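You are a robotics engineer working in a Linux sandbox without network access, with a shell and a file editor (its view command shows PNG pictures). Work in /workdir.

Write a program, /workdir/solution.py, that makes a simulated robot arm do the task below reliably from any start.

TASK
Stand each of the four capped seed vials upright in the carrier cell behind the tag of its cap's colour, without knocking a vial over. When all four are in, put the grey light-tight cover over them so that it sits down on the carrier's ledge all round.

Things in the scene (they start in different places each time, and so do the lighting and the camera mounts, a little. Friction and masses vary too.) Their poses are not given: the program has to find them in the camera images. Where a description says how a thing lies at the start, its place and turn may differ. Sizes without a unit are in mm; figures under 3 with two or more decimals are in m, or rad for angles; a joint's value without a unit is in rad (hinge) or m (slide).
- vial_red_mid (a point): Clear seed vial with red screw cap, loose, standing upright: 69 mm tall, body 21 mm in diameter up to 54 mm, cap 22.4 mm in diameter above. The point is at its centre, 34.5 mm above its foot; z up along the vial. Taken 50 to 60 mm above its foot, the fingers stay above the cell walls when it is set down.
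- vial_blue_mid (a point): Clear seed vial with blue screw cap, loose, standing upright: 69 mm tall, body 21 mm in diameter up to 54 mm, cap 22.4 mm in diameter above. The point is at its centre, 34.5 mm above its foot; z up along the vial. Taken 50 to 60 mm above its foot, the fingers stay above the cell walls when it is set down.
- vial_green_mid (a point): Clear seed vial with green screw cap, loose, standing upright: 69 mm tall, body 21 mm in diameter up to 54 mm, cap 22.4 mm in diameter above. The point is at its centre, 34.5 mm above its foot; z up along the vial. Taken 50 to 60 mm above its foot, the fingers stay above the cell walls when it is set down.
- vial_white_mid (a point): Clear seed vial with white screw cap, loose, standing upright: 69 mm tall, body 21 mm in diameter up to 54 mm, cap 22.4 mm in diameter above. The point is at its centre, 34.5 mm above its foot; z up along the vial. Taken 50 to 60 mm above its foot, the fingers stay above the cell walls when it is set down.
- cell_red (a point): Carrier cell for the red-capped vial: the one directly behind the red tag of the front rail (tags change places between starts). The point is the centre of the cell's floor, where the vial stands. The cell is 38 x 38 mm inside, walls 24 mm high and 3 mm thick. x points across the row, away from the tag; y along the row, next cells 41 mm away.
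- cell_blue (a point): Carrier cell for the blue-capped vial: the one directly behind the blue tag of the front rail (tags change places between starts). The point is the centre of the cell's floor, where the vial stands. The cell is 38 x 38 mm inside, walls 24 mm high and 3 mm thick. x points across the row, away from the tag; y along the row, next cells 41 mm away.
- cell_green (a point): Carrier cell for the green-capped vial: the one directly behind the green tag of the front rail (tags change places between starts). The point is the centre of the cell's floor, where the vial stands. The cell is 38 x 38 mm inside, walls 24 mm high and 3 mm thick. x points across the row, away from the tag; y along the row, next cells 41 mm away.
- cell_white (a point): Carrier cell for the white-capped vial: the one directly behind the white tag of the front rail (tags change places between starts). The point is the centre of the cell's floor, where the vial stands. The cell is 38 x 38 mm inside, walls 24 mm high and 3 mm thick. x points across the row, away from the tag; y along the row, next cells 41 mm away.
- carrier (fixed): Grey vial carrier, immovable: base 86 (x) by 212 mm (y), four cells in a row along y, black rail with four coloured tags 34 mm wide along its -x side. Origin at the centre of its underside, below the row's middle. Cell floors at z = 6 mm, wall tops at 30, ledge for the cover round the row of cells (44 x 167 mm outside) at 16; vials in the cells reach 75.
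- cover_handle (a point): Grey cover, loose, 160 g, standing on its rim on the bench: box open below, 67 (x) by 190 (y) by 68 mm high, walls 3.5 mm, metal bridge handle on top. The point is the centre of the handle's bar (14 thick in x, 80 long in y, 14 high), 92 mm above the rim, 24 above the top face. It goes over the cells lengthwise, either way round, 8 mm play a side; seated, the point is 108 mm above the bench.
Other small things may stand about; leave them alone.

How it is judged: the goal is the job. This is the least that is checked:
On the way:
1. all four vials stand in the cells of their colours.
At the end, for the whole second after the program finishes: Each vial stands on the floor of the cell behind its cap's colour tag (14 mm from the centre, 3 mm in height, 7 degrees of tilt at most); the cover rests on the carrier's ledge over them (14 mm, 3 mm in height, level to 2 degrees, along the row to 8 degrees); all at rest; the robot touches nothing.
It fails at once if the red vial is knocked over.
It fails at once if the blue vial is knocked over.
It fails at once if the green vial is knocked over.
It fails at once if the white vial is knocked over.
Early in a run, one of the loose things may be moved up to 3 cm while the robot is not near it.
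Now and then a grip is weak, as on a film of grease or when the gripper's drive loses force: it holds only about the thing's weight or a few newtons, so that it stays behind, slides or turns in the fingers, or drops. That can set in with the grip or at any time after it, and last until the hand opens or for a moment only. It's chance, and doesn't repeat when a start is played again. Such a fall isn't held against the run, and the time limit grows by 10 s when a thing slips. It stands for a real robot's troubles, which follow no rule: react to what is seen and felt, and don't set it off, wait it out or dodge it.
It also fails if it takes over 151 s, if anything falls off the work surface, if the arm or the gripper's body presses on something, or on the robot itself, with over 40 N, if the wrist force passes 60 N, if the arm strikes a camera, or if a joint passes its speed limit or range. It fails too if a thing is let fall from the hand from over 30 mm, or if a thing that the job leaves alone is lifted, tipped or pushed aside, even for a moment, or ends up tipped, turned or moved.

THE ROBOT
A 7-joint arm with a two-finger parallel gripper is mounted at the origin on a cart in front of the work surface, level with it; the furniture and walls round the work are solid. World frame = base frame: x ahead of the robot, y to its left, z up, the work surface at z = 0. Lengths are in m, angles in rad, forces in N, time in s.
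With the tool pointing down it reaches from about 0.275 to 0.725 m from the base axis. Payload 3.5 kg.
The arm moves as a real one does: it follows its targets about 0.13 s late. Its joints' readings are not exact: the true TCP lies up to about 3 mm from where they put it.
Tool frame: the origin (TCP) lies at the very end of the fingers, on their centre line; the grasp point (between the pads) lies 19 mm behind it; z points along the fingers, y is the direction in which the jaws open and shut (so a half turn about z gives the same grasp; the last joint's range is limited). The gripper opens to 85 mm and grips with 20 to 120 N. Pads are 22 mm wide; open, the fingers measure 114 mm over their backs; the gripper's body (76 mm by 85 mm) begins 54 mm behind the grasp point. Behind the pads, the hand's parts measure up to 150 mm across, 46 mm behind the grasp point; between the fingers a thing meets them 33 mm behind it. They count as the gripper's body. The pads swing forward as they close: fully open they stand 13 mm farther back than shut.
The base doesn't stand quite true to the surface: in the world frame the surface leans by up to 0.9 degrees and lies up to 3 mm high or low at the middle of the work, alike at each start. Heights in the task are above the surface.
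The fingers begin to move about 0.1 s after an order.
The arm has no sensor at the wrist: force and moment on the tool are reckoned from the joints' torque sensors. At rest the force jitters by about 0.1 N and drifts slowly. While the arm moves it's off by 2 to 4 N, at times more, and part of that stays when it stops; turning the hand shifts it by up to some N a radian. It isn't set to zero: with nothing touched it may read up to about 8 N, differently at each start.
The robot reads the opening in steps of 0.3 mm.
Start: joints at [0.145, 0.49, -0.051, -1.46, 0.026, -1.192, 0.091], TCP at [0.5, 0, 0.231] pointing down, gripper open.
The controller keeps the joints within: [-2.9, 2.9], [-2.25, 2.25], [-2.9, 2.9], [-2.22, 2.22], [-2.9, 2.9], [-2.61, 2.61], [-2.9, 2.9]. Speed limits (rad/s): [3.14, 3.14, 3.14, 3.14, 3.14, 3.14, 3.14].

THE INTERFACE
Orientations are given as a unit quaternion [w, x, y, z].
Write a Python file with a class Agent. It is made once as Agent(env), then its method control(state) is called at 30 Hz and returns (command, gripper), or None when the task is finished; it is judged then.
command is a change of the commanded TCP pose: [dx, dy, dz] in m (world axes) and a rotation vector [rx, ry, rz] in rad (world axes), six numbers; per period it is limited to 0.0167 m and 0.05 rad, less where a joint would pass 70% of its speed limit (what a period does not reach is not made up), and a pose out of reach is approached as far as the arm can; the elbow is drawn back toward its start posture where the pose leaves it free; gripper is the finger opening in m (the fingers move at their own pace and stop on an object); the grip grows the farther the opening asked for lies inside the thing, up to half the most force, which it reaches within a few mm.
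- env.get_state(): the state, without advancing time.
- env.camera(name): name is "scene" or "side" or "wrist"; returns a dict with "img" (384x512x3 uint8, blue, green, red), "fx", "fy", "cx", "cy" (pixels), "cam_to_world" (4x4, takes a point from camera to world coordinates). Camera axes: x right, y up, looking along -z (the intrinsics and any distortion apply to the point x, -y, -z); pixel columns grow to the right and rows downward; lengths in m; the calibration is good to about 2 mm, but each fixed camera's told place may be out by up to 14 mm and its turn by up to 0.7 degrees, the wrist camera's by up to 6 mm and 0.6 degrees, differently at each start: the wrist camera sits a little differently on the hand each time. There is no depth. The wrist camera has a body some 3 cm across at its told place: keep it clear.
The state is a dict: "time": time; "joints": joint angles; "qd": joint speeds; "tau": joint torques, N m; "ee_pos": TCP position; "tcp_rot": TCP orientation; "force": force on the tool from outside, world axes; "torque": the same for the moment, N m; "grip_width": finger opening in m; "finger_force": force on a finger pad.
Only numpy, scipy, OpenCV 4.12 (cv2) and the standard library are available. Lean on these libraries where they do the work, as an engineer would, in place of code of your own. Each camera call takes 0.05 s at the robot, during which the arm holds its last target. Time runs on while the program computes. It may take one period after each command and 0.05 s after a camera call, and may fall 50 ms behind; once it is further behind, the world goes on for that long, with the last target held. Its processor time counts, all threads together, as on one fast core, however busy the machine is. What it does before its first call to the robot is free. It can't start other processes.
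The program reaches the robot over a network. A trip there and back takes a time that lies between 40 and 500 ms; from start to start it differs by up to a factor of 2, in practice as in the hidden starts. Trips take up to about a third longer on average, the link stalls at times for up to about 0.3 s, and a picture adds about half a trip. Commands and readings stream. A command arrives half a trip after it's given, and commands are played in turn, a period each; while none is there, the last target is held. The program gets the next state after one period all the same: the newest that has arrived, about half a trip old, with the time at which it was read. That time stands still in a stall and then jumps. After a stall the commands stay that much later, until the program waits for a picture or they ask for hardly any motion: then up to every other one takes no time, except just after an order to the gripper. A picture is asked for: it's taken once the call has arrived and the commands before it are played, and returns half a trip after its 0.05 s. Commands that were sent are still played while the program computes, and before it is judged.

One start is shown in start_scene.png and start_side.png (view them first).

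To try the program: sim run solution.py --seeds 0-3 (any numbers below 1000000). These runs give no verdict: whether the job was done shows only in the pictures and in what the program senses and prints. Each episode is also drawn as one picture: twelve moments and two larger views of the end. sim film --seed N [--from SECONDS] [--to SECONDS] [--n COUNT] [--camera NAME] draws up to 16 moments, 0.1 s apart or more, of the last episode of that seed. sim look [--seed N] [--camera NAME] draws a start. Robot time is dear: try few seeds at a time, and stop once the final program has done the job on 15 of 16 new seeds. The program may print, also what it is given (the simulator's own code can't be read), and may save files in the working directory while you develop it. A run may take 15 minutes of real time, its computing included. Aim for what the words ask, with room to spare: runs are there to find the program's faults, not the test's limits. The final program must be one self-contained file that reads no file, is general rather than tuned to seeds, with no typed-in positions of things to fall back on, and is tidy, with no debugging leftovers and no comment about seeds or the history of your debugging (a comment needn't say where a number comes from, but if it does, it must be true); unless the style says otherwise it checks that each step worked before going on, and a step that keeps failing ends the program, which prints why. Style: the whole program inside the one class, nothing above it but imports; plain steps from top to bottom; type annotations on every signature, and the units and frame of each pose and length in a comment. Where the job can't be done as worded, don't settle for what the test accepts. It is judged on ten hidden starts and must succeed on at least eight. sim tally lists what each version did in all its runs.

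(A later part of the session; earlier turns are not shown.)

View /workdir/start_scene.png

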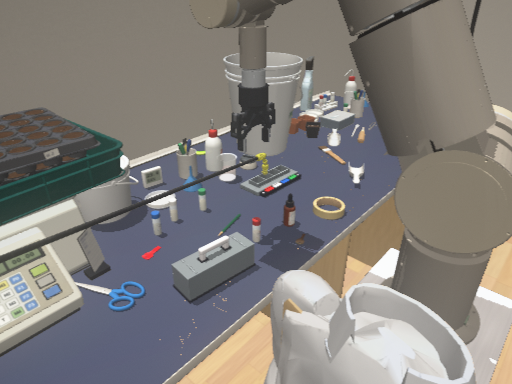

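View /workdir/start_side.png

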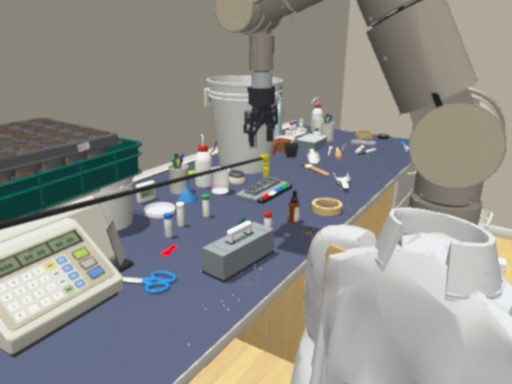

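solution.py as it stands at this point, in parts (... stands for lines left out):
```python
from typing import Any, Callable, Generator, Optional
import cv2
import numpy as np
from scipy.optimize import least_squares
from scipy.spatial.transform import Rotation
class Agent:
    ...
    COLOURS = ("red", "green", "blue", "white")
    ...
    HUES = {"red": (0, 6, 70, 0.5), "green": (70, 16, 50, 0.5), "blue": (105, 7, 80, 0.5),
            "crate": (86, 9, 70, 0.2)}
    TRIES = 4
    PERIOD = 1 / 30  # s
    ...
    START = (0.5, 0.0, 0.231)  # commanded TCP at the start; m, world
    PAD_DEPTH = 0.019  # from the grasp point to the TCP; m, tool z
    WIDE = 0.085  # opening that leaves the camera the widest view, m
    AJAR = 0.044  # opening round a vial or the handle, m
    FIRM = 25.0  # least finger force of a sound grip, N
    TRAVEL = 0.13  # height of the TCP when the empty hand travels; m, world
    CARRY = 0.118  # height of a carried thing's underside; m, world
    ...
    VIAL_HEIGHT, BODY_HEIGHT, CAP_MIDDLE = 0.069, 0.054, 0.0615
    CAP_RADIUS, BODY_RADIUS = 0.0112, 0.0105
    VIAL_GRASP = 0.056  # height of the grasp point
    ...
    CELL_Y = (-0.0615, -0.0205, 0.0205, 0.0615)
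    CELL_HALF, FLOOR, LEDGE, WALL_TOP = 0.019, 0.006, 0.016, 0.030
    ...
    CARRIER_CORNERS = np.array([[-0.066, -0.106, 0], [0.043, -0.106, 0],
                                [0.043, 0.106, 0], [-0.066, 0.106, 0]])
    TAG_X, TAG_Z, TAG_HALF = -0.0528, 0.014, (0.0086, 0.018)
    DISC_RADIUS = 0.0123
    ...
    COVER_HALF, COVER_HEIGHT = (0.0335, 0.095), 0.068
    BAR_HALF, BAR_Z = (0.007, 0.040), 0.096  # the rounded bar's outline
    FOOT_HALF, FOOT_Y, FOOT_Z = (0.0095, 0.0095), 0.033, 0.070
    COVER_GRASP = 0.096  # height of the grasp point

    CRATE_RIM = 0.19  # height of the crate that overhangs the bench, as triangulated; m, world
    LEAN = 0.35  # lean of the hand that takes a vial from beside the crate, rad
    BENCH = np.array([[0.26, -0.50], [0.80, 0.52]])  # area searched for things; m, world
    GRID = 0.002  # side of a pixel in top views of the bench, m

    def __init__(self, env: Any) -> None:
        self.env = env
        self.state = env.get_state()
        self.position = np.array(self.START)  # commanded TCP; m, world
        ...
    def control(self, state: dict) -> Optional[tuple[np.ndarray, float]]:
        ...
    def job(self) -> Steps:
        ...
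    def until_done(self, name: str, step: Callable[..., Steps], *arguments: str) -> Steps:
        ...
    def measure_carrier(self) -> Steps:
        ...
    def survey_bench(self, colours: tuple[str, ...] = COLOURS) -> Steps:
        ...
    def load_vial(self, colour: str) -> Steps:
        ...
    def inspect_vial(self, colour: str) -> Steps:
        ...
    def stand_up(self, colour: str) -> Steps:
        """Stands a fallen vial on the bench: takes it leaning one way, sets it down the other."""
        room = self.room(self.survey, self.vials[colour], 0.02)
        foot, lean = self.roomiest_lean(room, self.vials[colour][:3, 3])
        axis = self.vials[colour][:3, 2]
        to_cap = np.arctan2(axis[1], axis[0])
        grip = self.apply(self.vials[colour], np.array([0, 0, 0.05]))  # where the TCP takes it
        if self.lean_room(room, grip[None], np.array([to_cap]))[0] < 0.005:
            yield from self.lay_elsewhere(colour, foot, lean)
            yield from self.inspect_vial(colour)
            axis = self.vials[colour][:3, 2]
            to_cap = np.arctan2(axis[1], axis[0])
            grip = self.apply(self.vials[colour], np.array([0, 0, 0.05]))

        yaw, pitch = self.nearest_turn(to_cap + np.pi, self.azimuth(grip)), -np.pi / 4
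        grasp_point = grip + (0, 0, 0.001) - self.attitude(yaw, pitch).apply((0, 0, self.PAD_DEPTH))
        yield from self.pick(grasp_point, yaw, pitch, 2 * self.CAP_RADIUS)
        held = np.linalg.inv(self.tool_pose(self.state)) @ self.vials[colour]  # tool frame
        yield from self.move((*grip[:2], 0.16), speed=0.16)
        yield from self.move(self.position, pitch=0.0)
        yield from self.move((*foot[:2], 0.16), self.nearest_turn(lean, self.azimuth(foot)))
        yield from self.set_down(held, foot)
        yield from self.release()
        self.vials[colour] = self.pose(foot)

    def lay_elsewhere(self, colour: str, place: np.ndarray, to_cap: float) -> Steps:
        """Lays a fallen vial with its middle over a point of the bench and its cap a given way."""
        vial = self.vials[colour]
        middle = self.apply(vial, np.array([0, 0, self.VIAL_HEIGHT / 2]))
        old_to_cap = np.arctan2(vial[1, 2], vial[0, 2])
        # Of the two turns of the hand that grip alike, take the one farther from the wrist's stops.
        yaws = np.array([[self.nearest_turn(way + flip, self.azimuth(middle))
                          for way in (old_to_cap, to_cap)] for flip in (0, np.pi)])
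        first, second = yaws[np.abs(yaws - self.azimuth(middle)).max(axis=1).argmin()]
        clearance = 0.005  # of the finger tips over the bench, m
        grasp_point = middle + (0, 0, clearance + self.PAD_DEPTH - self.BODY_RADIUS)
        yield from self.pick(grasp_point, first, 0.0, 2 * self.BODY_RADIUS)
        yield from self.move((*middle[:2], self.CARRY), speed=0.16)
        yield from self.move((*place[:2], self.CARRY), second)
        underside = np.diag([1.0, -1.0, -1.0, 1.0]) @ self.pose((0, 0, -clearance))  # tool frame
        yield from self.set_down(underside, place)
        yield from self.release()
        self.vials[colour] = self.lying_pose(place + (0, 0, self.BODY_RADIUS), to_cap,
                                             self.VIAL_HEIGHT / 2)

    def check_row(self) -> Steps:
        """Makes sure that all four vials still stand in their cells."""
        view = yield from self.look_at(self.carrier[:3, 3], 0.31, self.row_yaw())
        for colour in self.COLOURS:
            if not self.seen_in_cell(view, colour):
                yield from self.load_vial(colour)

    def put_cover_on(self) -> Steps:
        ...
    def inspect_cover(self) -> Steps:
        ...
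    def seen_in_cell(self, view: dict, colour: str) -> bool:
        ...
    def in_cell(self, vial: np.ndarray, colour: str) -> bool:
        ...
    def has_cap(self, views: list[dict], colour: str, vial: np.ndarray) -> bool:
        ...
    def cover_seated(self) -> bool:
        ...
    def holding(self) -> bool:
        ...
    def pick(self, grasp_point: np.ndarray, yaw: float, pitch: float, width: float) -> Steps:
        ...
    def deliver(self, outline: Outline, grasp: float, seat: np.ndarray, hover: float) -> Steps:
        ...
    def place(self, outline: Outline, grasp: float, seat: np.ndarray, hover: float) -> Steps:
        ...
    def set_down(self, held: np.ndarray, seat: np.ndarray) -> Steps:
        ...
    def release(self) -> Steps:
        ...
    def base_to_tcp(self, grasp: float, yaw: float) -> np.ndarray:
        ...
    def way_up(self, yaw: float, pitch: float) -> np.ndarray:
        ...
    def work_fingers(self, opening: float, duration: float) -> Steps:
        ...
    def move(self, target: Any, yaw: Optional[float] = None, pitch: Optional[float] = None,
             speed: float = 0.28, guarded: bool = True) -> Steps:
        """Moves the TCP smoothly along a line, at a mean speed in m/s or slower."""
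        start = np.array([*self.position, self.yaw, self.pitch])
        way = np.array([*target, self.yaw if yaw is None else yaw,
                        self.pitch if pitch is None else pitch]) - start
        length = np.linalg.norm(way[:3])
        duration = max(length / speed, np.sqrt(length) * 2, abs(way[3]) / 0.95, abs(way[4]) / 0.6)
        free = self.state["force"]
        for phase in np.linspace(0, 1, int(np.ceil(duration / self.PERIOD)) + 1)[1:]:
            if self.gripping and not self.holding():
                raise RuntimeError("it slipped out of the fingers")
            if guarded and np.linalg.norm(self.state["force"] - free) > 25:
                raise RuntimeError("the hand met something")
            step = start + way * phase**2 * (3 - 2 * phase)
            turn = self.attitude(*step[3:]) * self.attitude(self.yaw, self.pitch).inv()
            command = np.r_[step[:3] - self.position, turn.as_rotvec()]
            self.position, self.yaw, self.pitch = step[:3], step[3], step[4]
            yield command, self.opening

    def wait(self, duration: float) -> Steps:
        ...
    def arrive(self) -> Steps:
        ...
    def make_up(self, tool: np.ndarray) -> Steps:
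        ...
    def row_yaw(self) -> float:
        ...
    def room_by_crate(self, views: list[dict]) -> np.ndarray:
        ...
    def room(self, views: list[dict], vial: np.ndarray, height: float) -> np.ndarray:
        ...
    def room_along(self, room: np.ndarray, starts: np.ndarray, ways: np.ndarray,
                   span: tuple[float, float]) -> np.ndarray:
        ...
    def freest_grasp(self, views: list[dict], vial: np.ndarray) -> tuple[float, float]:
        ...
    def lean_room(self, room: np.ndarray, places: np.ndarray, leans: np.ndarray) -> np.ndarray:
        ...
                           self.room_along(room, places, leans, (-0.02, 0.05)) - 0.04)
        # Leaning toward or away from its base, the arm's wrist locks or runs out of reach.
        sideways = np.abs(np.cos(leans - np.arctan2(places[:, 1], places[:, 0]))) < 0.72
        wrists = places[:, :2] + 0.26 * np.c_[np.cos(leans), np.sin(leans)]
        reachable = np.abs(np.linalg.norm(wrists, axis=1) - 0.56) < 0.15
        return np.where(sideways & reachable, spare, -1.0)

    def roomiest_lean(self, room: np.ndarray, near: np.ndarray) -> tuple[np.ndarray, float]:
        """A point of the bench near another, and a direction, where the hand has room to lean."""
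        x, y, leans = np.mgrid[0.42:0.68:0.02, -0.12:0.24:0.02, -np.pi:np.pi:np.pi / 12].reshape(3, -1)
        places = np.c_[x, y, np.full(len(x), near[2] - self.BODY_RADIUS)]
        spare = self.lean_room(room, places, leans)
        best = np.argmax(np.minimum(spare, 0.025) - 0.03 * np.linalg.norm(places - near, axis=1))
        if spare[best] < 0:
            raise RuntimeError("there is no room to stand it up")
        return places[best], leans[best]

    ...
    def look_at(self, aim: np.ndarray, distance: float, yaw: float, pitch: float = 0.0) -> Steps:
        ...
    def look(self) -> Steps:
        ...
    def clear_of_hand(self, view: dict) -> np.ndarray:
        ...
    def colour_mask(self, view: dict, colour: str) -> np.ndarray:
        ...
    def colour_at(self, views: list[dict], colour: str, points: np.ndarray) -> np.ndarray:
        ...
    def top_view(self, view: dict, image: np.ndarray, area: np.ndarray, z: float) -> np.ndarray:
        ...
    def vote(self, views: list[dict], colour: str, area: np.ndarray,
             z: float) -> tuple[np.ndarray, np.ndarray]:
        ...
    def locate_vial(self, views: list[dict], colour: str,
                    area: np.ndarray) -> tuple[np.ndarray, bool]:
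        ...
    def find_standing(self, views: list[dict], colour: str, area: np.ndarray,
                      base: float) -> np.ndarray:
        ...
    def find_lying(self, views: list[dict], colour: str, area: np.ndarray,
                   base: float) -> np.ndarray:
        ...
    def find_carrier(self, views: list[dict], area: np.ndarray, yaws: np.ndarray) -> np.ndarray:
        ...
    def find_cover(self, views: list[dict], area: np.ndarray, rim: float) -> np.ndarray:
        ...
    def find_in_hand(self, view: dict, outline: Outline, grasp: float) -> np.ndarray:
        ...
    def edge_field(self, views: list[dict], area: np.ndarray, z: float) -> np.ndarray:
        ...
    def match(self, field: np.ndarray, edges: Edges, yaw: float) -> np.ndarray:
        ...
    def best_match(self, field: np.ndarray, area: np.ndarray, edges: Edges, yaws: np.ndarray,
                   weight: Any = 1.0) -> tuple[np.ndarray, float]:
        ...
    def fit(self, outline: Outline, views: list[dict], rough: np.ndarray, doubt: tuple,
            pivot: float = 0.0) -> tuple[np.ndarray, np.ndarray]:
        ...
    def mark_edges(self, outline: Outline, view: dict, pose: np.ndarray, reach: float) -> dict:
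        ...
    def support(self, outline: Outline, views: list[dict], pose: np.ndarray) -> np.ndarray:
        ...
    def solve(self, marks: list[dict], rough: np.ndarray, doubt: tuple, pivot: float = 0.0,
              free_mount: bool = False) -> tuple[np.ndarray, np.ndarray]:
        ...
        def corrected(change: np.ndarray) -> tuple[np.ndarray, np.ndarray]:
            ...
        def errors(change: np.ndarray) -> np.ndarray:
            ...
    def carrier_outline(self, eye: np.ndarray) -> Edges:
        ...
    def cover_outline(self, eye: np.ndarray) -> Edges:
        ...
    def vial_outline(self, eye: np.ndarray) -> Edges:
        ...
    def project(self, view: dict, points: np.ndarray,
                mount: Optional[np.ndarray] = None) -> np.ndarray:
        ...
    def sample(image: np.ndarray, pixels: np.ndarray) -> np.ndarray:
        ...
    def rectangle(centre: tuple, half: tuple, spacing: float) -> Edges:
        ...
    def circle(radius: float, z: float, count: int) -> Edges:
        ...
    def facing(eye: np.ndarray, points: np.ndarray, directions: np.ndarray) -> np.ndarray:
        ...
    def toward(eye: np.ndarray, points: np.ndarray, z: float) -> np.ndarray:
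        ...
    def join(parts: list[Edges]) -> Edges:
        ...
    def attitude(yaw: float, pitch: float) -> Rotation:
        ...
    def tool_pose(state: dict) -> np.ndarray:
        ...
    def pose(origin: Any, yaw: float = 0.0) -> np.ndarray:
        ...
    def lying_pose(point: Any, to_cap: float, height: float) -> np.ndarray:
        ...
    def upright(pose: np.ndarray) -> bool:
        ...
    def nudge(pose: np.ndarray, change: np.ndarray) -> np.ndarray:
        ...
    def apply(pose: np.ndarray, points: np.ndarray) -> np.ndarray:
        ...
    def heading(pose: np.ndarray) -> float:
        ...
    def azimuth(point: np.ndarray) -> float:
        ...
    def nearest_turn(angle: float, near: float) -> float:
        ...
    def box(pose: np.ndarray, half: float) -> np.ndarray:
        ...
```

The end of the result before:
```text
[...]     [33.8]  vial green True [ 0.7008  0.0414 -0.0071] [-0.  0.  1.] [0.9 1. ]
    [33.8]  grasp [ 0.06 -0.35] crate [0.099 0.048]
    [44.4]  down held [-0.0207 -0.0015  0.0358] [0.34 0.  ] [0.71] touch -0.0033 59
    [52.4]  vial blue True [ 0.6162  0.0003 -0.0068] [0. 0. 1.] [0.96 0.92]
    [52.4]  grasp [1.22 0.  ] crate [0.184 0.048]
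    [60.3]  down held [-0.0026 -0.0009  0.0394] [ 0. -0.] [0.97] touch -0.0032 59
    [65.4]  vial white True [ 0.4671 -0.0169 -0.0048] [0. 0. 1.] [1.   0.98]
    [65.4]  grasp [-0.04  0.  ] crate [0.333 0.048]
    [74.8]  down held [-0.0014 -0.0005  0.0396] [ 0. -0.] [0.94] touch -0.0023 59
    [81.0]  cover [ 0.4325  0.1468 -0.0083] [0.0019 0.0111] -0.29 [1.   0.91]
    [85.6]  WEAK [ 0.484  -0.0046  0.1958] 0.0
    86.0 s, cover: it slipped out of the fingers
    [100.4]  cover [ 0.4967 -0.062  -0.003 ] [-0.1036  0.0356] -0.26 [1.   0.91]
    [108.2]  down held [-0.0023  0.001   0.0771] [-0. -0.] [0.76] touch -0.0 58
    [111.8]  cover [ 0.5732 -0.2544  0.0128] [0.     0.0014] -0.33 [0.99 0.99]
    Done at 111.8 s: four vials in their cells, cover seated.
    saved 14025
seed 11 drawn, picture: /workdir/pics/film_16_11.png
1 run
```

```bash
cd /workdir; python3 - <<'E'
s=open('solution.py').read()
def rep(a,b):
    global s
    assert s.count(a)==1,a
    s=s.replace(a,b)
def cut(a,b,new):
    global s
    i=s.index(a);j=s.index(b,i);s=s[:i]+new+s[j:]
cut("        room = self.room(self.survey","    def check_row",'''        room = self.room(self.survey, self.vials[colour], 0.02)
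        tips, to_cap = self.hold_on_lying(self.vials[colour])
        if self.lean_room(room, tips[None], np.array([to_cap]))[0] < 0.005:
            yield from self.lay_elsewhere(colour, *self.roomiest_lean(room, tips, -np.pi / 2))
            yield from self.inspect_vial(colour)
            if self.upright(self.vials[colour]):
                return
            tips, to_cap = self.hold_on_lying(self.vials[colour])

        yaw, pitch = self.nearest_turn(to_cap + np.pi, self.azimuth(tips)), -np.pi / 4
        foot, lean = self.roomiest_lean(room, tips, yaw)
        grasp_point = tips - self.attitude(yaw, pitch).apply((0, 0, self.PAD_DEPTH))
        yield from self.pick(grasp_point, yaw, pitch, 2 * self.CAP_RADIUS)
        held = np.linalg.inv(self.tool_pose(self.state)) @ self.vials[colour]  # tool frame
        height = self.CARRY + 0.05  # of the TCP; m, world
        self.astray = True
        yield from self.move((*tips[:2], height), speed=0.16)
        yield from self.move(self.position, pitch=0.0)
        yield from self.move((*foot[:2], height), self.nearest_turn(lean, self.azimuth(foot)))
        yield from self.set_down(held, foot + (0, 0, 0.005))  # this grip is known less well
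        yield from self.release()
        self.vials[colour], self.astray = self.pose(foot), False

    def hold_on_lying(self, vial: np.ndarray) -> tuple[np.ndarray, float]:
        """The world point for the finger tips, next to a lying vial's cap, and the cap's way."""
        tips = self.apply(vial, np.array([0, 0, self.BODY_HEIGHT - 0.004])) + (0, 0, 0.001)
        return tips, float(np.arctan2(vial[1, 2], vial[0, 2]))

    def lay_elsewhere(self, colour: str, place: np.ndarray, to_cap: float) -> Steps:
        """Lays a fallen vial with its middle over a point of the bench and its cap a given way."""
        middle = self.apply(self.vials[colour], np.array([0, 0, self.VIAL_HEIGHT / 2]))
        _, old_to_cap = self.hold_on_lying(self.vials[colour])
        # Of the two turns of the hand that grip alike, take the one farther from the wrist's stops.
        yaws = np.array([[self.nearest_turn(way + flip, self.azimuth(middle))
                          for way in (old_to_cap, to_cap)] for flip in (0, np.pi)])
        first, second = yaws[np.abs(yaws - self.azimuth(middle)).max(axis=1).argmin()]
        clearance = 0.005  # of the finger tips over the bench, m
        grasp_point = middle + (0, 0, clearance + self.PAD_DEPTH - self.BODY_RADIUS)
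        yield from self.pick(grasp_point, first, 0.0, 2 * self.BODY_RADIUS)
        self.astray = True
        yield from self.move((*middle[:2], self.TRAVEL), speed=0.16)
        yield from self.move((*place[:2], self.TRAVEL), second)
        underside = np.diag([1.0, -1.0, -1.0, 1.0]) @ self.pose((0, 0, -clearance))  # tool frame
        yield from self.set_down(underside, place)
        yield from self.release()
        middle = place + (0, 0, self.BODY_RADIUS)
        self.vials[colour] = self.lying_pose(middle, to_cap, self.VIAL_HEIGHT / 2)
        self.astray = False

''')
cut("    def roomiest_lean","        if spare[best] < 0",'''    def roomiest_lean(self, room: np.ndarray, near: np.ndarray,
                      wanted: float) -> tuple[np.ndarray, float]:
        """A point of the bench and a direction in which the hand has room to lean from it.

        Where there is a choice, they lie close to a lying vial's axis point and a wanted direction.
        """
        grid = np.mgrid[0.42:0.68:0.02, -0.12:0.24:0.02, -np.pi:np.pi:np.pi / 12]  # m, m, rad; world
        x, y, leans = grid.reshape(3, -1)
        places = np.c_[x, y, np.full(len(x), near[2] - self.BODY_RADIUS)]
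        spare = self.lean_room(room, places, leans)
        effort = 0.02 * np.linalg.norm(places - near, axis=1) + 0.004 * np.abs(leans - wanted)
        best = np.argmax(np.minimum(spare, 0.025) - effort - (spare < 0))
''')
rep("abs(way[4]) / 0.6","abs(way[4]) / 0.7")
rep("[0.80, 0.52]","[0.82, 0.52]")
open('solution.py','w').write(s)
E
awk 'length>100{print FILENAME": "FNR": "length}' solution.py; cat solution.py
```

```text
solution.py: 142: 101
solution.py: 309: 102
solution.py: 362: 101
solution.py: 552: 101
solution.py: 589: 102
from typing import Any, Callable, Generator, Optional

import cv2
import numpy as np
from scipy.optimize import least_squares
from scipy.spatial.transform import Rotation


class Agent:
    """Stands four vials in the cells of their colours and puts the cover over them.

    Lengths are in m, angles in rad, forces in N and times in s. Points and poses are in the
    world frame unless a comment names another. A pose is a 4x4 matrix from a thing's own frame,
    whose origin is the middle of its underside. An area is a least and a greatest world (x, y).
    A view is a wrist picture with its intrinsics and the tool's pose. Steps are generators that
    yield one command a period and raise RuntimeError when their check fails.
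    """

    Steps = Generator[tuple[np.ndarray, float], None, Any]
    # Points on a thing's edges and the edges' directions there, in the thing's frame.
    # Seen from above, an edge has the thing's inside on its left.
    Edges = tuple[np.ndarray, np.ndarray]
    # Gives the edges that are in sight from a camera's place in the thing's frame.
    Outline = Callable[[np.ndarray], Edges]

    COLOURS = ("red", "green", "blue", "white")
    # Middle hue, its span each way and least saturation, on OpenCV's scales; least brightness,
    # as a share of the bench's.
    HUES = {"red": (0, 6, 70, 0.5), "green": (70, 16, 50, 0.5), "blue": (105, 7, 80, 0.5),
            "crate": (86, 9, 70, 0.2)}
    TRIES = 4
    PERIOD = 1 / 30  # s

    # Robot.
    START = (0.5, 0.0, 0.231)  # commanded TCP at the start; m, world
    PAD_DEPTH = 0.019  # from the grasp point to the TCP; m, tool z
    WIDE = 0.085  # opening that leaves the camera the widest view, m
    AJAR = 0.044  # opening round a vial or the handle, m
    FIRM = 25.0  # least finger force of a sound grip, N
    TRAVEL = 0.13  # height of the TCP when the empty hand travels; m, world
    CARRY = 0.118  # height of a carried thing's underside; m, world

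    # Vial; m, vial frame.
    VIAL_HEIGHT, BODY_HEIGHT, CAP_MIDDLE = 0.069, 0.054, 0.0615
    CAP_RADIUS, BODY_RADIUS = 0.0112, 0.0105
    VIAL_GRASP = 0.056  # height of the grasp point

    # Carrier; m, carrier frame. Tags and floor discs are as measured in wrist pictures.
    CELL_Y = (-0.0615, -0.0205, 0.0205, 0.0615)
    CELL_HALF, FLOOR, LEDGE, WALL_TOP = 0.019, 0.006, 0.016, 0.030
    # Corners of the base together with the rail.
    CARRIER_CORNERS = np.array([[-0.066, -0.106, 0], [0.043, -0.106, 0],
                                [0.043, 0.106, 0], [-0.066, 0.106, 0]])
    TAG_X, TAG_Z, TAG_HALF = -0.0528, 0.014, (0.0086, 0.018)
    DISC_RADIUS = 0.0123

    # Cover; m, cover frame. The handle's feet are as measured in wrist pictures.
    COVER_HALF, COVER_HEIGHT = (0.0335, 0.095), 0.068
    BAR_HALF, BAR_Z = (0.007, 0.040), 0.096  # the rounded bar's outline
    FOOT_HALF, FOOT_Y, FOOT_Z = (0.0095, 0.0095), 0.033, 0.070
    COVER_GRASP = 0.096  # height of the grasp point

    CRATE_RIM = 0.19  # height of the crate that overhangs the bench, as triangulated; m, world
    LEAN = 0.35  # lean of the hand that takes a vial from beside the crate, rad
    BENCH = np.array([[0.26, -0.50], [0.82, 0.52]])  # area searched for things; m, world
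    GRID = 0.002  # side of a pixel in top views of the bench, m

    def __init__(self, env: Any) -> None:
        self.env = env
        self.state = env.get_state()
        self.position = np.array(self.START)  # commanded TCP; m, world
        self.yaw = 0.0  # commanded turn of the hand about world z, rad
        self.pitch = 0.0  # commanded lean of the hand about its jaw axis; rad, 0 is down
        self.opening = self.WIDE  # commanded, m
        self.gripping = False
        self.told_mount = np.eye(4)  # camera to tool, as the robot tells it
        self.mount = np.eye(4)  # camera to tool, calibrated
        self.carrier = np.eye(4)  # pose; m, world
        self.cover = np.eye(4)  # last known pose; m, world
        self.vials: dict[str, np.ndarray] = {}  # last known poses; m, world
        self.cells: dict[str, np.ndarray] = {}  # middles of the cells' floors; m, world
        self.survey: list[dict] = []  # the latest views of the whole bench
        self.headroom = np.zeros((1, 1), np.float32)  # top view of the distance to the crate, m
        self.astray = False  # whether the thing being worked on must be searched for
        self.steps = self.job()

    def control(self, state: dict) -> Optional[tuple[np.ndarray, float]]:
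        self.state = state
        try:
            return next(self.steps, None)
        except RuntimeError as reason:
            print(f"Stopped at {state['time']:.1f} s: {reason}")
            return None

    # ---------------------------------------------------------------- the job

    def job(self) -> Steps:
        told = self.env.camera("wrist")["cam_to_world"]
        self.told_mount = np.linalg.inv(self.tool_pose(self.env.get_state())) @ told
        yield from self.until_done("carrier", self.measure_carrier)
        yield from self.survey_bench()
        for colour in self.COLOURS:
            yield from self.until_done(f"{colour} vial", self.load_vial, colour)
        yield from self.until_done("row of vials", self.check_row)
        yield from self.until_done("cover", self.put_cover_on)
        print(f"Done at {self.state['time']:.1f} s: four vials in their cells, cover seated.")

    def until_done(self, name: str, step: Callable[..., Steps], *arguments: str) -> Steps:
        """Runs a step, and after a failure clears the hand and runs it again, a few times."""
        for _ in range(self.TRIES):
            try:
                return (yield from step(*arguments))
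            except RuntimeError as trouble:
                print(f"{self.state['time']:.1f} s, {name}: {trouble}")
            if self.holding():
                raise RuntimeError(f"{name}: the load cannot be put down safely")
            yield from self.release()
        raise RuntimeError(f"{name}: failed {self.TRIES} times")

    def measure_carrier(self) -> Steps:
        """Finds the carrier and its cells, and calibrates the camera's mount on it."""
        self.mount = self.told_mount
        yield from self.move((0.58, -0.19, 0.30), 0.0)
        views = [(yield from self.look())]
        in_sight = self.box(views[0]["tool"], 0.26)
        rough = self.find_carrier(views, in_sight, np.radians(np.arange(-75, 76, 3)))

        # Opposite turns and a lean of the hand tell the mount's errors from the carrier's place.
        along = self.heading(rough)
        aim = self.apply(rough, np.array([self.TAG_X / 2, 0.0, 0.0]))
        for yaw, pitch in ((along - np.pi / 2, 0.0), (along, -0.3), (along + np.pi / 2, 0.0)):
            views.append((yield from self.look_at(aim, 0.31, yaw, pitch)))
        marks = []
        for view in views:
            pose = self.find_carrier([view], self.box(rough, 0.14), along + np.radians([-2, 0, 2]))
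            pose, _ = self.fit(self.carrier_outline, [view], pose, (0.02, 0.01, 0.01))
            marks.append(self.mark_edges(self.carrier_outline, view, pose, 2.0))
        self.carrier, self.mount = self.solve(marks, rough, (0.02, 0.004, 0.01), free_mount=True)
        if np.median(self.support(self.carrier_outline, views, self.carrier)) < 0.6:
            raise RuntimeError("it was not recognised")

        tags = self.apply(self.carrier, np.array([[self.TAG_X, y, self.TAG_Z] for y in self.CELL_Y]))
        votes = [self.colour_at(views, colour, tags) for colour in self.COLOURS]
        places = np.argmax(votes, axis=1)
        if len(set(places)) < 4 or np.max(votes, axis=1).min() < 0.3:
            raise RuntimeError("the tags' colours could not be read")
        for colour, place in zip(self.COLOURS, places):
            floor = np.array([0.0, self.CELL_Y[place], self.FLOOR])  # m, carrier frame
            self.cells[colour] = self.apply(self.carrier, floor)

    def survey_bench(self, colours: tuple[str, ...] = COLOURS) -> Steps:
        """Finds the crate, the cover and the named vials roughly, from a round of high views."""
        self.survey = []
        # Places of the TCP; m, world. They see the bench from both sides of the spray lance.
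        stops = [(0.61, -0.12), (0.58, 0.18), (0.49, 0.30), (0.40, 0.15), (0.46, -0.08)]
        if self.astray:  # what was dropped may have gone past the carrier
            stops += [(0.46, -0.3), (0.56, -0.28)]
        for x, y in stops:
            yield from self.move((x, y, 0.34), np.pi / 2)
            self.survey.append((yield from self.look()))
        self.headroom = self.room_by_crate(self.survey)
        self.cover = self.find_cover(self.survey, self.BENCH, self.carrier[2, 3])
        for colour in colours:
            self.vials[colour], _ = self.locate_vial(self.survey, colour, self.BENCH)
        self.astray = False

    def load_vial(self, colour: str) -> Steps:
        """Takes one vial from wherever it is and stands it in its cell."""
        if self.astray:
            yield from self.survey_bench((colour,))
        views = yield from self.inspect_vial(colour)
        if not self.upright(self.vials[colour]):
            yield from self.stand_up(colour)
            views = yield from self.inspect_vial(colour)
            if not self.upright(self.vials[colour]):
                raise RuntimeError("it still lies on the bench")
        if self.in_cell(self.vials[colour], colour):
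            return

        vial, cell = self.vials[colour], self.cells[colour]
        grasp_point = vial[:3, 3] + (0, 0, self.VIAL_GRASP)
        yield from self.pick(grasp_point, *self.freest_grasp(views, vial), 2 * self.CAP_RADIUS)
        yield from self.deliver(self.vial_outline, self.VIAL_GRASP, cell, 0.036)
        self.vials[colour] = self.pose(cell)
        view = yield from self.look_at(self.carrier[:3, 3], 0.31, self.row_yaw())
        if not self.seen_in_cell(view, colour):
            raise RuntimeError("it is not seen standing in its cell")

    def inspect_vial(self, colour: str) -> Steps:
        """Measures a vial from two sides, or more if it is hidden. Returns the views."""
        views = []
        middle = self.apply(self.vials[colour], np.array([0, 0, self.VIAL_HEIGHT / 2]))
        # The camera's offsets; m, world x. A far vial is seen from the robot's side only.
        far = np.hypot(*middle[:2]) > 0.64
        for side in (-0.045, -0.135, -0.09, -0.18) if far else (0.05, -0.05, 0.0, -0.1):
            aim = np.array([middle[0] + side, middle[1], self.carrier[2, 3]])
            views.append((yield from self.look_at(aim, 0.31, np.pi / 2)))
            if len(views) > 1:
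                pose, sure = self.locate_vial(views, colour, self.box(self.pose(middle), 0.08))
                if sure:
                    self.vials[colour] = pose
                    return views
        self.astray = True
        raise RuntimeError("it is not seen where it was")

    def stand_up(self, colour: str) -> Steps:
        """Stands a fallen vial on the bench: takes it leaning one way, sets it down the other."""
        room = self.room(self.survey, self.vials[colour], 0.02)
        tips, to_cap = self.hold_on_lying(self.vials[colour])
        if self.lean_room(room, tips[None], np.array([to_cap]))[0] < 0.005:
            yield from self.lay_elsewhere(colour, *self.roomiest_lean(room, tips, -np.pi / 2))
            yield from self.inspect_vial(colour)
            if self.upright(self.vials[colour]):
                return
            tips, to_cap = self.hold_on_lying(self.vials[colour])

        yaw, pitch = self.nearest_turn(to_cap + np.pi, self.azimuth(tips)), -np.pi / 4
        foot, lean = self.roomiest_lean(room, tips, yaw)
        grasp_point = tips - self.attitude(yaw, pitch).apply((0, 0, self.PAD_DEPTH))
        yield from self.pick(grasp_point, yaw, pitch, 2 * self.CAP_RADIUS)
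        held = np.linalg.inv(self.tool_pose(self.state)) @ self.vials[colour]  # tool frame
        height = self.CARRY + 0.05  # of the TCP; m, world
        self.astray = True
        yield from self.move((*tips[:2], height), speed=0.16)
        yield from self.move(self.position, pitch=0.0)
        yield from self.move((*foot[:2], height), self.nearest_turn(lean, self.azimuth(foot)))
        yield from self.set_down(held, foot + (0, 0, 0.005))  # this grip is known less well
        yield from self.release()
        self.vials[colour], self.astray = self.pose(foot), False

    def hold_on_lying(self, vial: np.ndarray) -> tuple[np.ndarray, float]:
        """The world point for the finger tips, next to a lying vial's cap, and the cap's way."""
        tips = self.apply(vial, np.array([0, 0, self.BODY_HEIGHT - 0.004])) + (0, 0, 0.001)
        return tips, float(np.arctan2(vial[1, 2], vial[0, 2]))

    def lay_elsewhere(self, colour: str, place: np.ndarray, to_cap: float) -> Steps:
        """Lays a fallen vial with its middle over a point of the bench and its cap a given way."""
        middle = self.apply(self.vials[colour], np.array([0, 0, self.VIAL_HEIGHT / 2]))
        _, old_to_cap = self.hold_on_lying(self.vials[colour])
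        # Of the two turns of the hand that grip alike, take the one farther from the wrist's stops.
        yaws = np.array([[self.nearest_turn(way + flip, self.azimuth(middle))
                          for way in (old_to_cap, to_cap)] for flip in (0, np.pi)])
        first, second = yaws[np.abs(yaws - self.azimuth(middle)).max(axis=1).argmin()]
        clearance = 0.005  # of the finger tips over the bench, m
        grasp_point = middle + (0, 0, clearance + self.PAD_DEPTH - self.BODY_RADIUS)
        yield from self.pick(grasp_point, first, 0.0, 2 * self.BODY_RADIUS)
        self.astray = True
        yield from self.move((*middle[:2], self.TRAVEL), speed=0.16)
        yield from self.move((*place[:2], self.TRAVEL), second)
        underside = np.diag([1.0, -1.0, -1.0, 1.0]) @ self.pose((0, 0, -clearance))  # tool frame
        yield from self.set_down(underside, place)
        yield from self.release()
        middle = place + (0, 0, self.BODY_RADIUS)
        self.vials[colour] = self.lying_pose(middle, to_cap, self.VIAL_HEIGHT / 2)
        self.astray = False

    def check_row(self) -> Steps:
        """Makes sure that all four vials still stand in their cells."""
        view = yield from self.look_at(self.carrier[:3, 3], 0.31, self.row_yaw())
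        for colour in self.COLOURS:
            if not self.seen_in_cell(view, colour):
                yield from self.load_vial(colour)

    def put_cover_on(self) -> Steps:
        """Takes the cover from wherever it is and seats it on the carrier's ledge."""
        if self.astray:
            yield from self.survey_bench(())
        yield from self.inspect_cover()
        if self.cover_seated():
            return

        seat = self.apply(self.carrier, np.array([0.0, 0.0, self.LEDGE]))
        grasp_point = self.apply(self.cover, np.array([0, 0, self.COVER_GRASP]))
< truncated lines 279-708 >
...   def find_in_hand(self, view: dict, outline: Outline, grasp: float) -> np.ndarray:
        """Pose of the held thing, which was taken at a height over its base and may have moved."""
        best, best_support = None, -1.0
        for tilt in (0.0, 0.08, -0.08, 0.16, -0.16):  # about the jaw axis, rad
            for slide in np.arange(0, 0.029, 0.004):  # m
                grasp_point = view["tool"][:3, 3] - self.base_to_tcp(0.0, self.yaw)
                rough = self.nudge(self.pose(grasp_point, self.yaw - np.pi / 2),
                                   np.r_[0, 0, 0, tilt * view["tool"][:3, 1]])
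                rough = rough @ self.pose((0, 0, -grasp - slide))
                doubt = (0.0012, 0.003, 0.03 if tilt else 0.003)
                pose, support = self.fit(outline, [view], rough, doubt, pivot=grasp)
                if support[0] > best_support + 0.15:
                    best, best_support = pose, support[0]
                if best_support > 0.7:
                    return best
        return best

    def edge_field(self, views: list[dict], area: np.ndarray, z: float) -> np.ndarray:
        """Top view of the edges as vectors at twice their angle, alike for either contrast."""
        field, count = 0.0, 0.0
        for view in views:
            top = self.top_view(view, np.float32(view["img"]), area, z)
            clear = cv2.erode(self.top_view(view, view["clear"], area, z), None)
            slope = (cv2.Sobel(top, -1, 1, 0) + 1j * cv2.Sobel(top, -1, 0, 1)) / 8
            edges = -(slope**2).mean(axis=2)
            field = field + clear * edges / (np.abs(edges) + 25)
            count = count + clear
        field = field / np.maximum(count, min(len(views), 2))
        return cv2.GaussianBlur(np.float32(np.dstack([field.real, field.imag])), (0, 0), 1)

    def match(self, field: np.ndarray, edges: Edges, yaw: float) -> np.ndarray:
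        """Top view of how well level edges, turned by yaw, agree with an edge field."""
        points, directions = ((part[:, 0] + 1j * part[:, 1]) * np.exp(1j * yaw) for part in edges)
        half = int(np.abs(points).max() / self.GRID) + 2
        rows, columns = np.int32(np.round(np.array([points.imag, points.real]) / self.GRID)) + half
        template = np.zeros((2 * half + 1, 2 * half + 1, 2), np.float32)
        np.add.at(template, (rows, columns), np.c_[(directions**2).real, (directions**2).imag])
        padded = cv2.copyMakeBorder(field, half, half, half, half, cv2.BORDER_CONSTANT)
        return cv2.matchTemplate(padded, template, cv2.TM_CCORR) / len(points)

    def best_match(self, field: np.ndarray, area: np.ndarray, edges: Edges, yaws: np.ndarray,
                   weight: Any = 1.0) -> tuple[np.ndarray, float]:
        """The world (x, y) and the yaw at which level edges agree best with an edge field."""
        peaks = [cv2.minMaxLoc(self.match(field, edges, yaw) * weight) for yaw in yaws]
        best = np.argmax([peak[1] for peak in peaks])
        return area[0] + np.array(peaks[best][3]) * self.GRID, yaws[best]

    # ---------------------------------------------------------------- fitting outlines

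    def fit(self, outline: Outline, views: list[dict], rough: np.ndarray, doubt: tuple,
            pivot: float = 0.0) -> tuple[np.ndarray, np.ndarray]:
        """Refines a pose on the pictures' edges. Also returns each view's support."""
        pose = rough
        for reach in (5.0, 3.0, 2.0):  # pixels
            marks = [self.mark_edges(outline, view, pose, reach) for view in views]
            pose, _ = self.solve(marks, rough, doubt, pivot)
        if len(views) == 1:
            return pose, self.support(outline, views, pose)
        # The arm's readings err by a few mm between postures, so each view is checked by itself.
        alone = [self.fit(outline, [view], pose, (0.002, 0.001, 0.002))[1] for view in views]
        return pose, np.concatenate(alone)

    def mark_edges(self, outline: Outline, view: dict, pose: np.ndarray, reach: float) -> dict:
        """Looks across an outline, so many pixels each way, for the picture's edges."""
        eye = (np.linalg.inv(pose) @ view["tool"] @ self.mount)[:3, 3]
        points, directions = outline(eye)
        pixels = self.project(view, self.apply(pose, points))
        along = self.project(view, self.apply(pose, points + 1e-4 * directions)) - pixels
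        outward = along[:, ::-1] * (-1, 1) / np.linalg.norm(along, axis=1, keepdims=True)
        steps = np.arange(-reach - 1, reach + 1.1, 0.25)
        lines = pixels[:, None] + steps[:, None] * outward[:, None]
        profiles = self.sample(view["img"].astype(np.float32), lines)
        change = profiles[:, :-8] - profiles[:, 8:]  # over two pixels
        if outline == self.carrier_outline:  # its edges lie close, but all are brighter inside
            contrast = change.max(axis=2) * (change.mean(axis=2) > 0)
        else:
            contrast = np.linalg.norm(change, axis=2)
        peak = contrast.argmax(axis=1)
        visible = self.sample(view["clear"], lines).min(axis=1) > 0.99
        found = visible & (contrast.max(axis=1) > 12) & (peak > 0) & (peak < change.shape[1] - 1)
        shifts = steps[peak + 4][found]
        return {"view": view, "points": points[found], "outward": outward[found],
                "pixels": pixels[found] + shifts[:, None] * outward[found],
                "support": np.sum(np.abs(shifts) < 1.3) / max(visible.sum(), len(points) / 2)}

    def support(self, outline: Outline, views: list[dict], pose: np.ndarray) -> np.ndarray:
        """Share of the outline, in each view, that lies on an edge."""
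        return np.array([self.mark_edges(outline, view, pose, 2.0)["support"] for view in views])

    def solve(self, marks: list[dict], rough: np.ndarray, doubt: tuple, pivot: float = 0.0,
              free_mount: bool = False) -> tuple[np.ndarray, np.ndarray]:
        """The pose and the camera mount that best explain the marked edges.

        doubt is the rough pose's expected error sideways (m), in height (m) and in tilt (rad),
        at the point of the thing's axis that lies the height pivot over its base.
        """
        place, height, tilt = doubt
        spread = np.array([place, place, height, tilt, tilt, 0.1]
                          + ([0.003] * 3 + [0.006] * 3) * free_mount)
        at_pivot, to_base = rough @ self.pose((0, 0, pivot)), self.pose((0, 0, -pivot))

        def corrected(change: np.ndarray) -> tuple[np.ndarray, np.ndarray]:
            change = change * spread
            mount = self.nudge(self.mount, change[6:]) if free_mount else self.mount
            return self.nudge(at_pivot, change[:6]) @ to_base, mount

        def errors(change: np.ndarray) -> np.ndarray:
            pose, mount = corrected(change)
            gaps = [(self.project(mark["view"], self.apply(pose, mark["points"]), mount)
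                     - mark["pixels"]) * mark["outward"] for mark in marks]
            # The arcsinh takes the weight off stray edges.
            return np.r_[0.5 * np.arcsinh(np.vstack(gaps).sum(axis=1) / 0.5), change]

        return corrected(least_squares(errors, np.zeros(len(spread)), ftol=1e-4, max_nfev=25).x)

    def carrier_outline(self, eye: np.ndarray) -> Edges:
        """The tags, and the rims of the dark discs on the cells' floors where walls let see."""
        parts = []
        for y in self.CELL_Y:
            points, directions = self.rectangle((self.TAG_X, y, self.TAG_Z), self.TAG_HALF, 0.005)
            seen = (directions[:, 1] < 0.5) | (eye[0] < self.TAG_X)  # the ledge hides one side
            parts.append((points[seen], directions[seen]))
            points, directions = self.circle(self.DISC_RADIUS, self.FLOOR, 16)
            points = points + (0, y, 0)
            at_walls = self.toward(eye, points, self.WALL_TOP)
            seen = np.abs(at_walls - (0, y)).max(axis=1) < self.CELL_HALF - 0.001
            parts.append((points[seen], -directions[seen]))
        return self.join(parts)

    def cover_outline(self, eye: np.ndarray) -> Edges:
        """The top face's border, and the handle's bar and feet where nothing lies close by."""
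        parts = [self.rectangle((0, 0, self.COVER_HEIGHT), self.COVER_HALF, 0.005)]
        points, directions = self.rectangle((0, 0, self.BAR_Z), self.BAR_HALF, 0.003)
        far_side = ~self.facing(eye, points, directions)
        parts.append((points[far_side], directions[far_side]))
        for y in (-self.FOOT_Y, self.FOOT_Y):
            points, directions = self.rectangle((0, y, self.FOOT_Z), self.FOOT_HALF, 0.003)
            at_bar = self.toward(eye, points, self.BAR_Z)
            seen = (np.abs(at_bar) - self.BAR_HALF).max(axis=1) > 0.004
            parts.append((points[seen], directions[seen]))
        return self.join(parts)

    def vial_outline(self, eye: np.ndarray) -> Edges:
        """The silhouette: the ends' rims and the two sides."""
        points, directions = self.circle(self.CAP_RADIUS, self.VIAL_HEIGHT, 40)
        from_above = eye[2] > self.VIAL_HEIGHT
        seen = self.facing(eye, points, directions) != from_above
        parts = [(points[seen], directions[seen])]
        points, directions = self.circle(self.BODY_RADIUS, 0.0, 40)
        seen = self.facing(eye, points, directions) != (eye[2] < 0)
        if from_above:  # the cap hides some of the foot
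            at_cap = self.toward(eye, points, self.BODY_HEIGHT)
            seen &= np.linalg.norm(at_cap, axis=1) > self.CAP_RADIUS + 0.003
        parts.append((points[seen], directions[seen]))
        distance = np.linalg.norm(eye[:2])
        if distance > 0.05:
            for sign in (-1, 1):
                angle = np.arctan2(eye[1], eye[0]) + sign * np.arccos(self.BODY_RADIUS / distance)
                z = np.linspace(0.004, self.BODY_HEIGHT - 0.006, 6)
                side = self.BODY_RADIUS * np.array([np.cos(angle), np.sin(angle), 0])
                parts.append((side + np.outer(z, (0, 0, 1)), np.tile((0, 0, sign), (6, 1))))
        return self.join(parts)

    # ---------------------------------------------------------------- geometry

    def project(self, view: dict, points: np.ndarray,
                mount: Optional[np.ndarray] = None) -> np.ndarray:
        """Pixels (column, row) of world points."""
        camera = view["tool"] @ (self.mount if mount is None else mount)
        x, y, z = ((points - camera[:3, 3]) @ camera[:3, :3]).T
        return np.c_[view["cx"] - view["fx"] * x / z, view["cy"] + view["fy"] * y / z]

    @staticmethod
    def sample(image: np.ndarray, pixels: np.ndarray) -> np.ndarray:
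        """An image's values at (column, row) pixels; 0 outside it."""
        values = cv2.remap(image, np.float32(pixels).reshape(len(pixels), -1, 2), None,
                           cv2.INTER_CUBIC)
        return values.reshape(pixels.shape[:-1] + image.shape[2:])

    @staticmethod
    def rectangle(centre: tuple, half: tuple, spacing: float) -> Edges:
        """Points on a level rectangle, and its anticlockwise direction at each."""
        corners = np.array([[1, -1, 0], [1, 1, 0], [-1, 1, 0], [-1, -1, 0]]) * (*half, 0) + centre
        parts = []
        for start, end in zip(corners, np.roll(corners, -1, axis=0)):
            length = np.linalg.norm(end - start)
            points = np.linspace(start, end, round(length / spacing) + 2)[1:-1]
            parts.append((points, np.tile((end - start) / length, (len(points), 1))))
        return Agent.join(parts)

    @staticmethod
    def circle(radius: float, z: float, count: int) -> Edges:
        """Points on a circle round the z axis, and its anticlockwise direction at each."""
        angles = np.linspace(0, 2 * np.pi, count, endpoint=False)
        cos, sin, zero = np.cos(angles), np.sin(angles), np.zeros(count)
        return np.c_[radius * cos, radius * sin, zero + z], np.c_[-sin, cos, zero]

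    @staticmethod
    def facing(eye: np.ndarray, points: np.ndarray, directions: np.ndarray) -> np.ndarray:
        """Which points of a level outline have their outer side toward the eye."""
        return np.cross(directions, eye - points)[:, 2] < 0

    @staticmethod
    def toward(eye: np.ndarray, points: np.ndarray, z: float) -> np.ndarray:
        """The (x, y) at which the rays from points to the eye pass the height z."""
        share = (z - points[:, 2:]) / (eye[2] - points[:, 2:])
        return (points + (eye - points) * share)[:, :2]

    @staticmethod
    def join(parts: list[Edges]) -> Edges:
        points, directions = zip(*parts)
        return np.vstack(points), np.vstack(directions)

    @staticmethod
    def attitude(yaw: float, pitch: float) -> Rotation:
        """The tool's orientation; a positive pitch leans the hand to its camera's side."""
        return Rotation.from_euler("ZYX", [yaw, pitch, np.pi])

    @staticmethod
    def tool_pose(state: dict) -> np.ndarray:
        pose = Agent.pose(state["ee_pos"])
        pose[:3, :3] = Rotation.from_quat(np.roll(state["tcp_rot"], -1)).as_matrix()
        return pose

    @staticmethod
    def pose(origin: Any, yaw: float = 0.0) -> np.ndarray:
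        """The pose of an upright thing."""
        return Agent.nudge(np.eye(4), np.array([*origin, 0.0, 0.0, yaw]))

    @staticmethod
    def lying_pose(point: Any, to_cap: float, height: float) -> np.ndarray:
        """The pose of a lying vial, from the point of its axis at a height over its foot."""
        pose = Agent.pose(point)
        pose[:3, :3] = Rotation.from_euler("ZY", [to_cap, np.pi / 2]).as_matrix()
        return pose @ Agent.pose((0, 0, -height))

    @staticmethod
    def upright(pose: np.ndarray) -> bool:
        return pose[2, 2] > np.cos(0.1)

    @staticmethod
    def nudge(pose: np.ndarray, change: np.ndarray) -> np.ndarray:
        """Shifts a pose and turns it about its origin by a rotation vector, in the outer axes."""
        moved = pose.copy()
        moved[:3, 3] += change[:3]
        moved[:3, :3] = cv2.Rodrigues(change[3:])[0] @ pose[:3, :3]
        return moved

    @staticmethod
    def apply(pose: np.ndarray, points: np.ndarray) -> np.ndarray:
        return points @ pose[:3, :3].T + pose[:3, 3]

    @staticmethod
    def heading(pose: np.ndarray) -> float:
        """The turn of a pose's x axis about world z."""
        return float(np.arctan2(pose[1, 0], pose[0, 0]))

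    @staticmethod
    def azimuth(point: np.ndarray) -> float:
        """The direction of a point from the robot's base."""
        return float(np.arctan2(point[1], point[0]))

    @staticmethod
    def nearest_turn(angle: float, near: float) -> float:
        """The same direction, written within a half turn of another angle."""
        return near + (angle - near + np.pi) % (2 * np.pi) - np.pi

    @staticmethod
    def box(pose: np.ndarray, half: float) -> np.ndarray:
        """The square area round a pose's origin."""
        return pose[:2, 3] + np.array([[-half], [half]])
```

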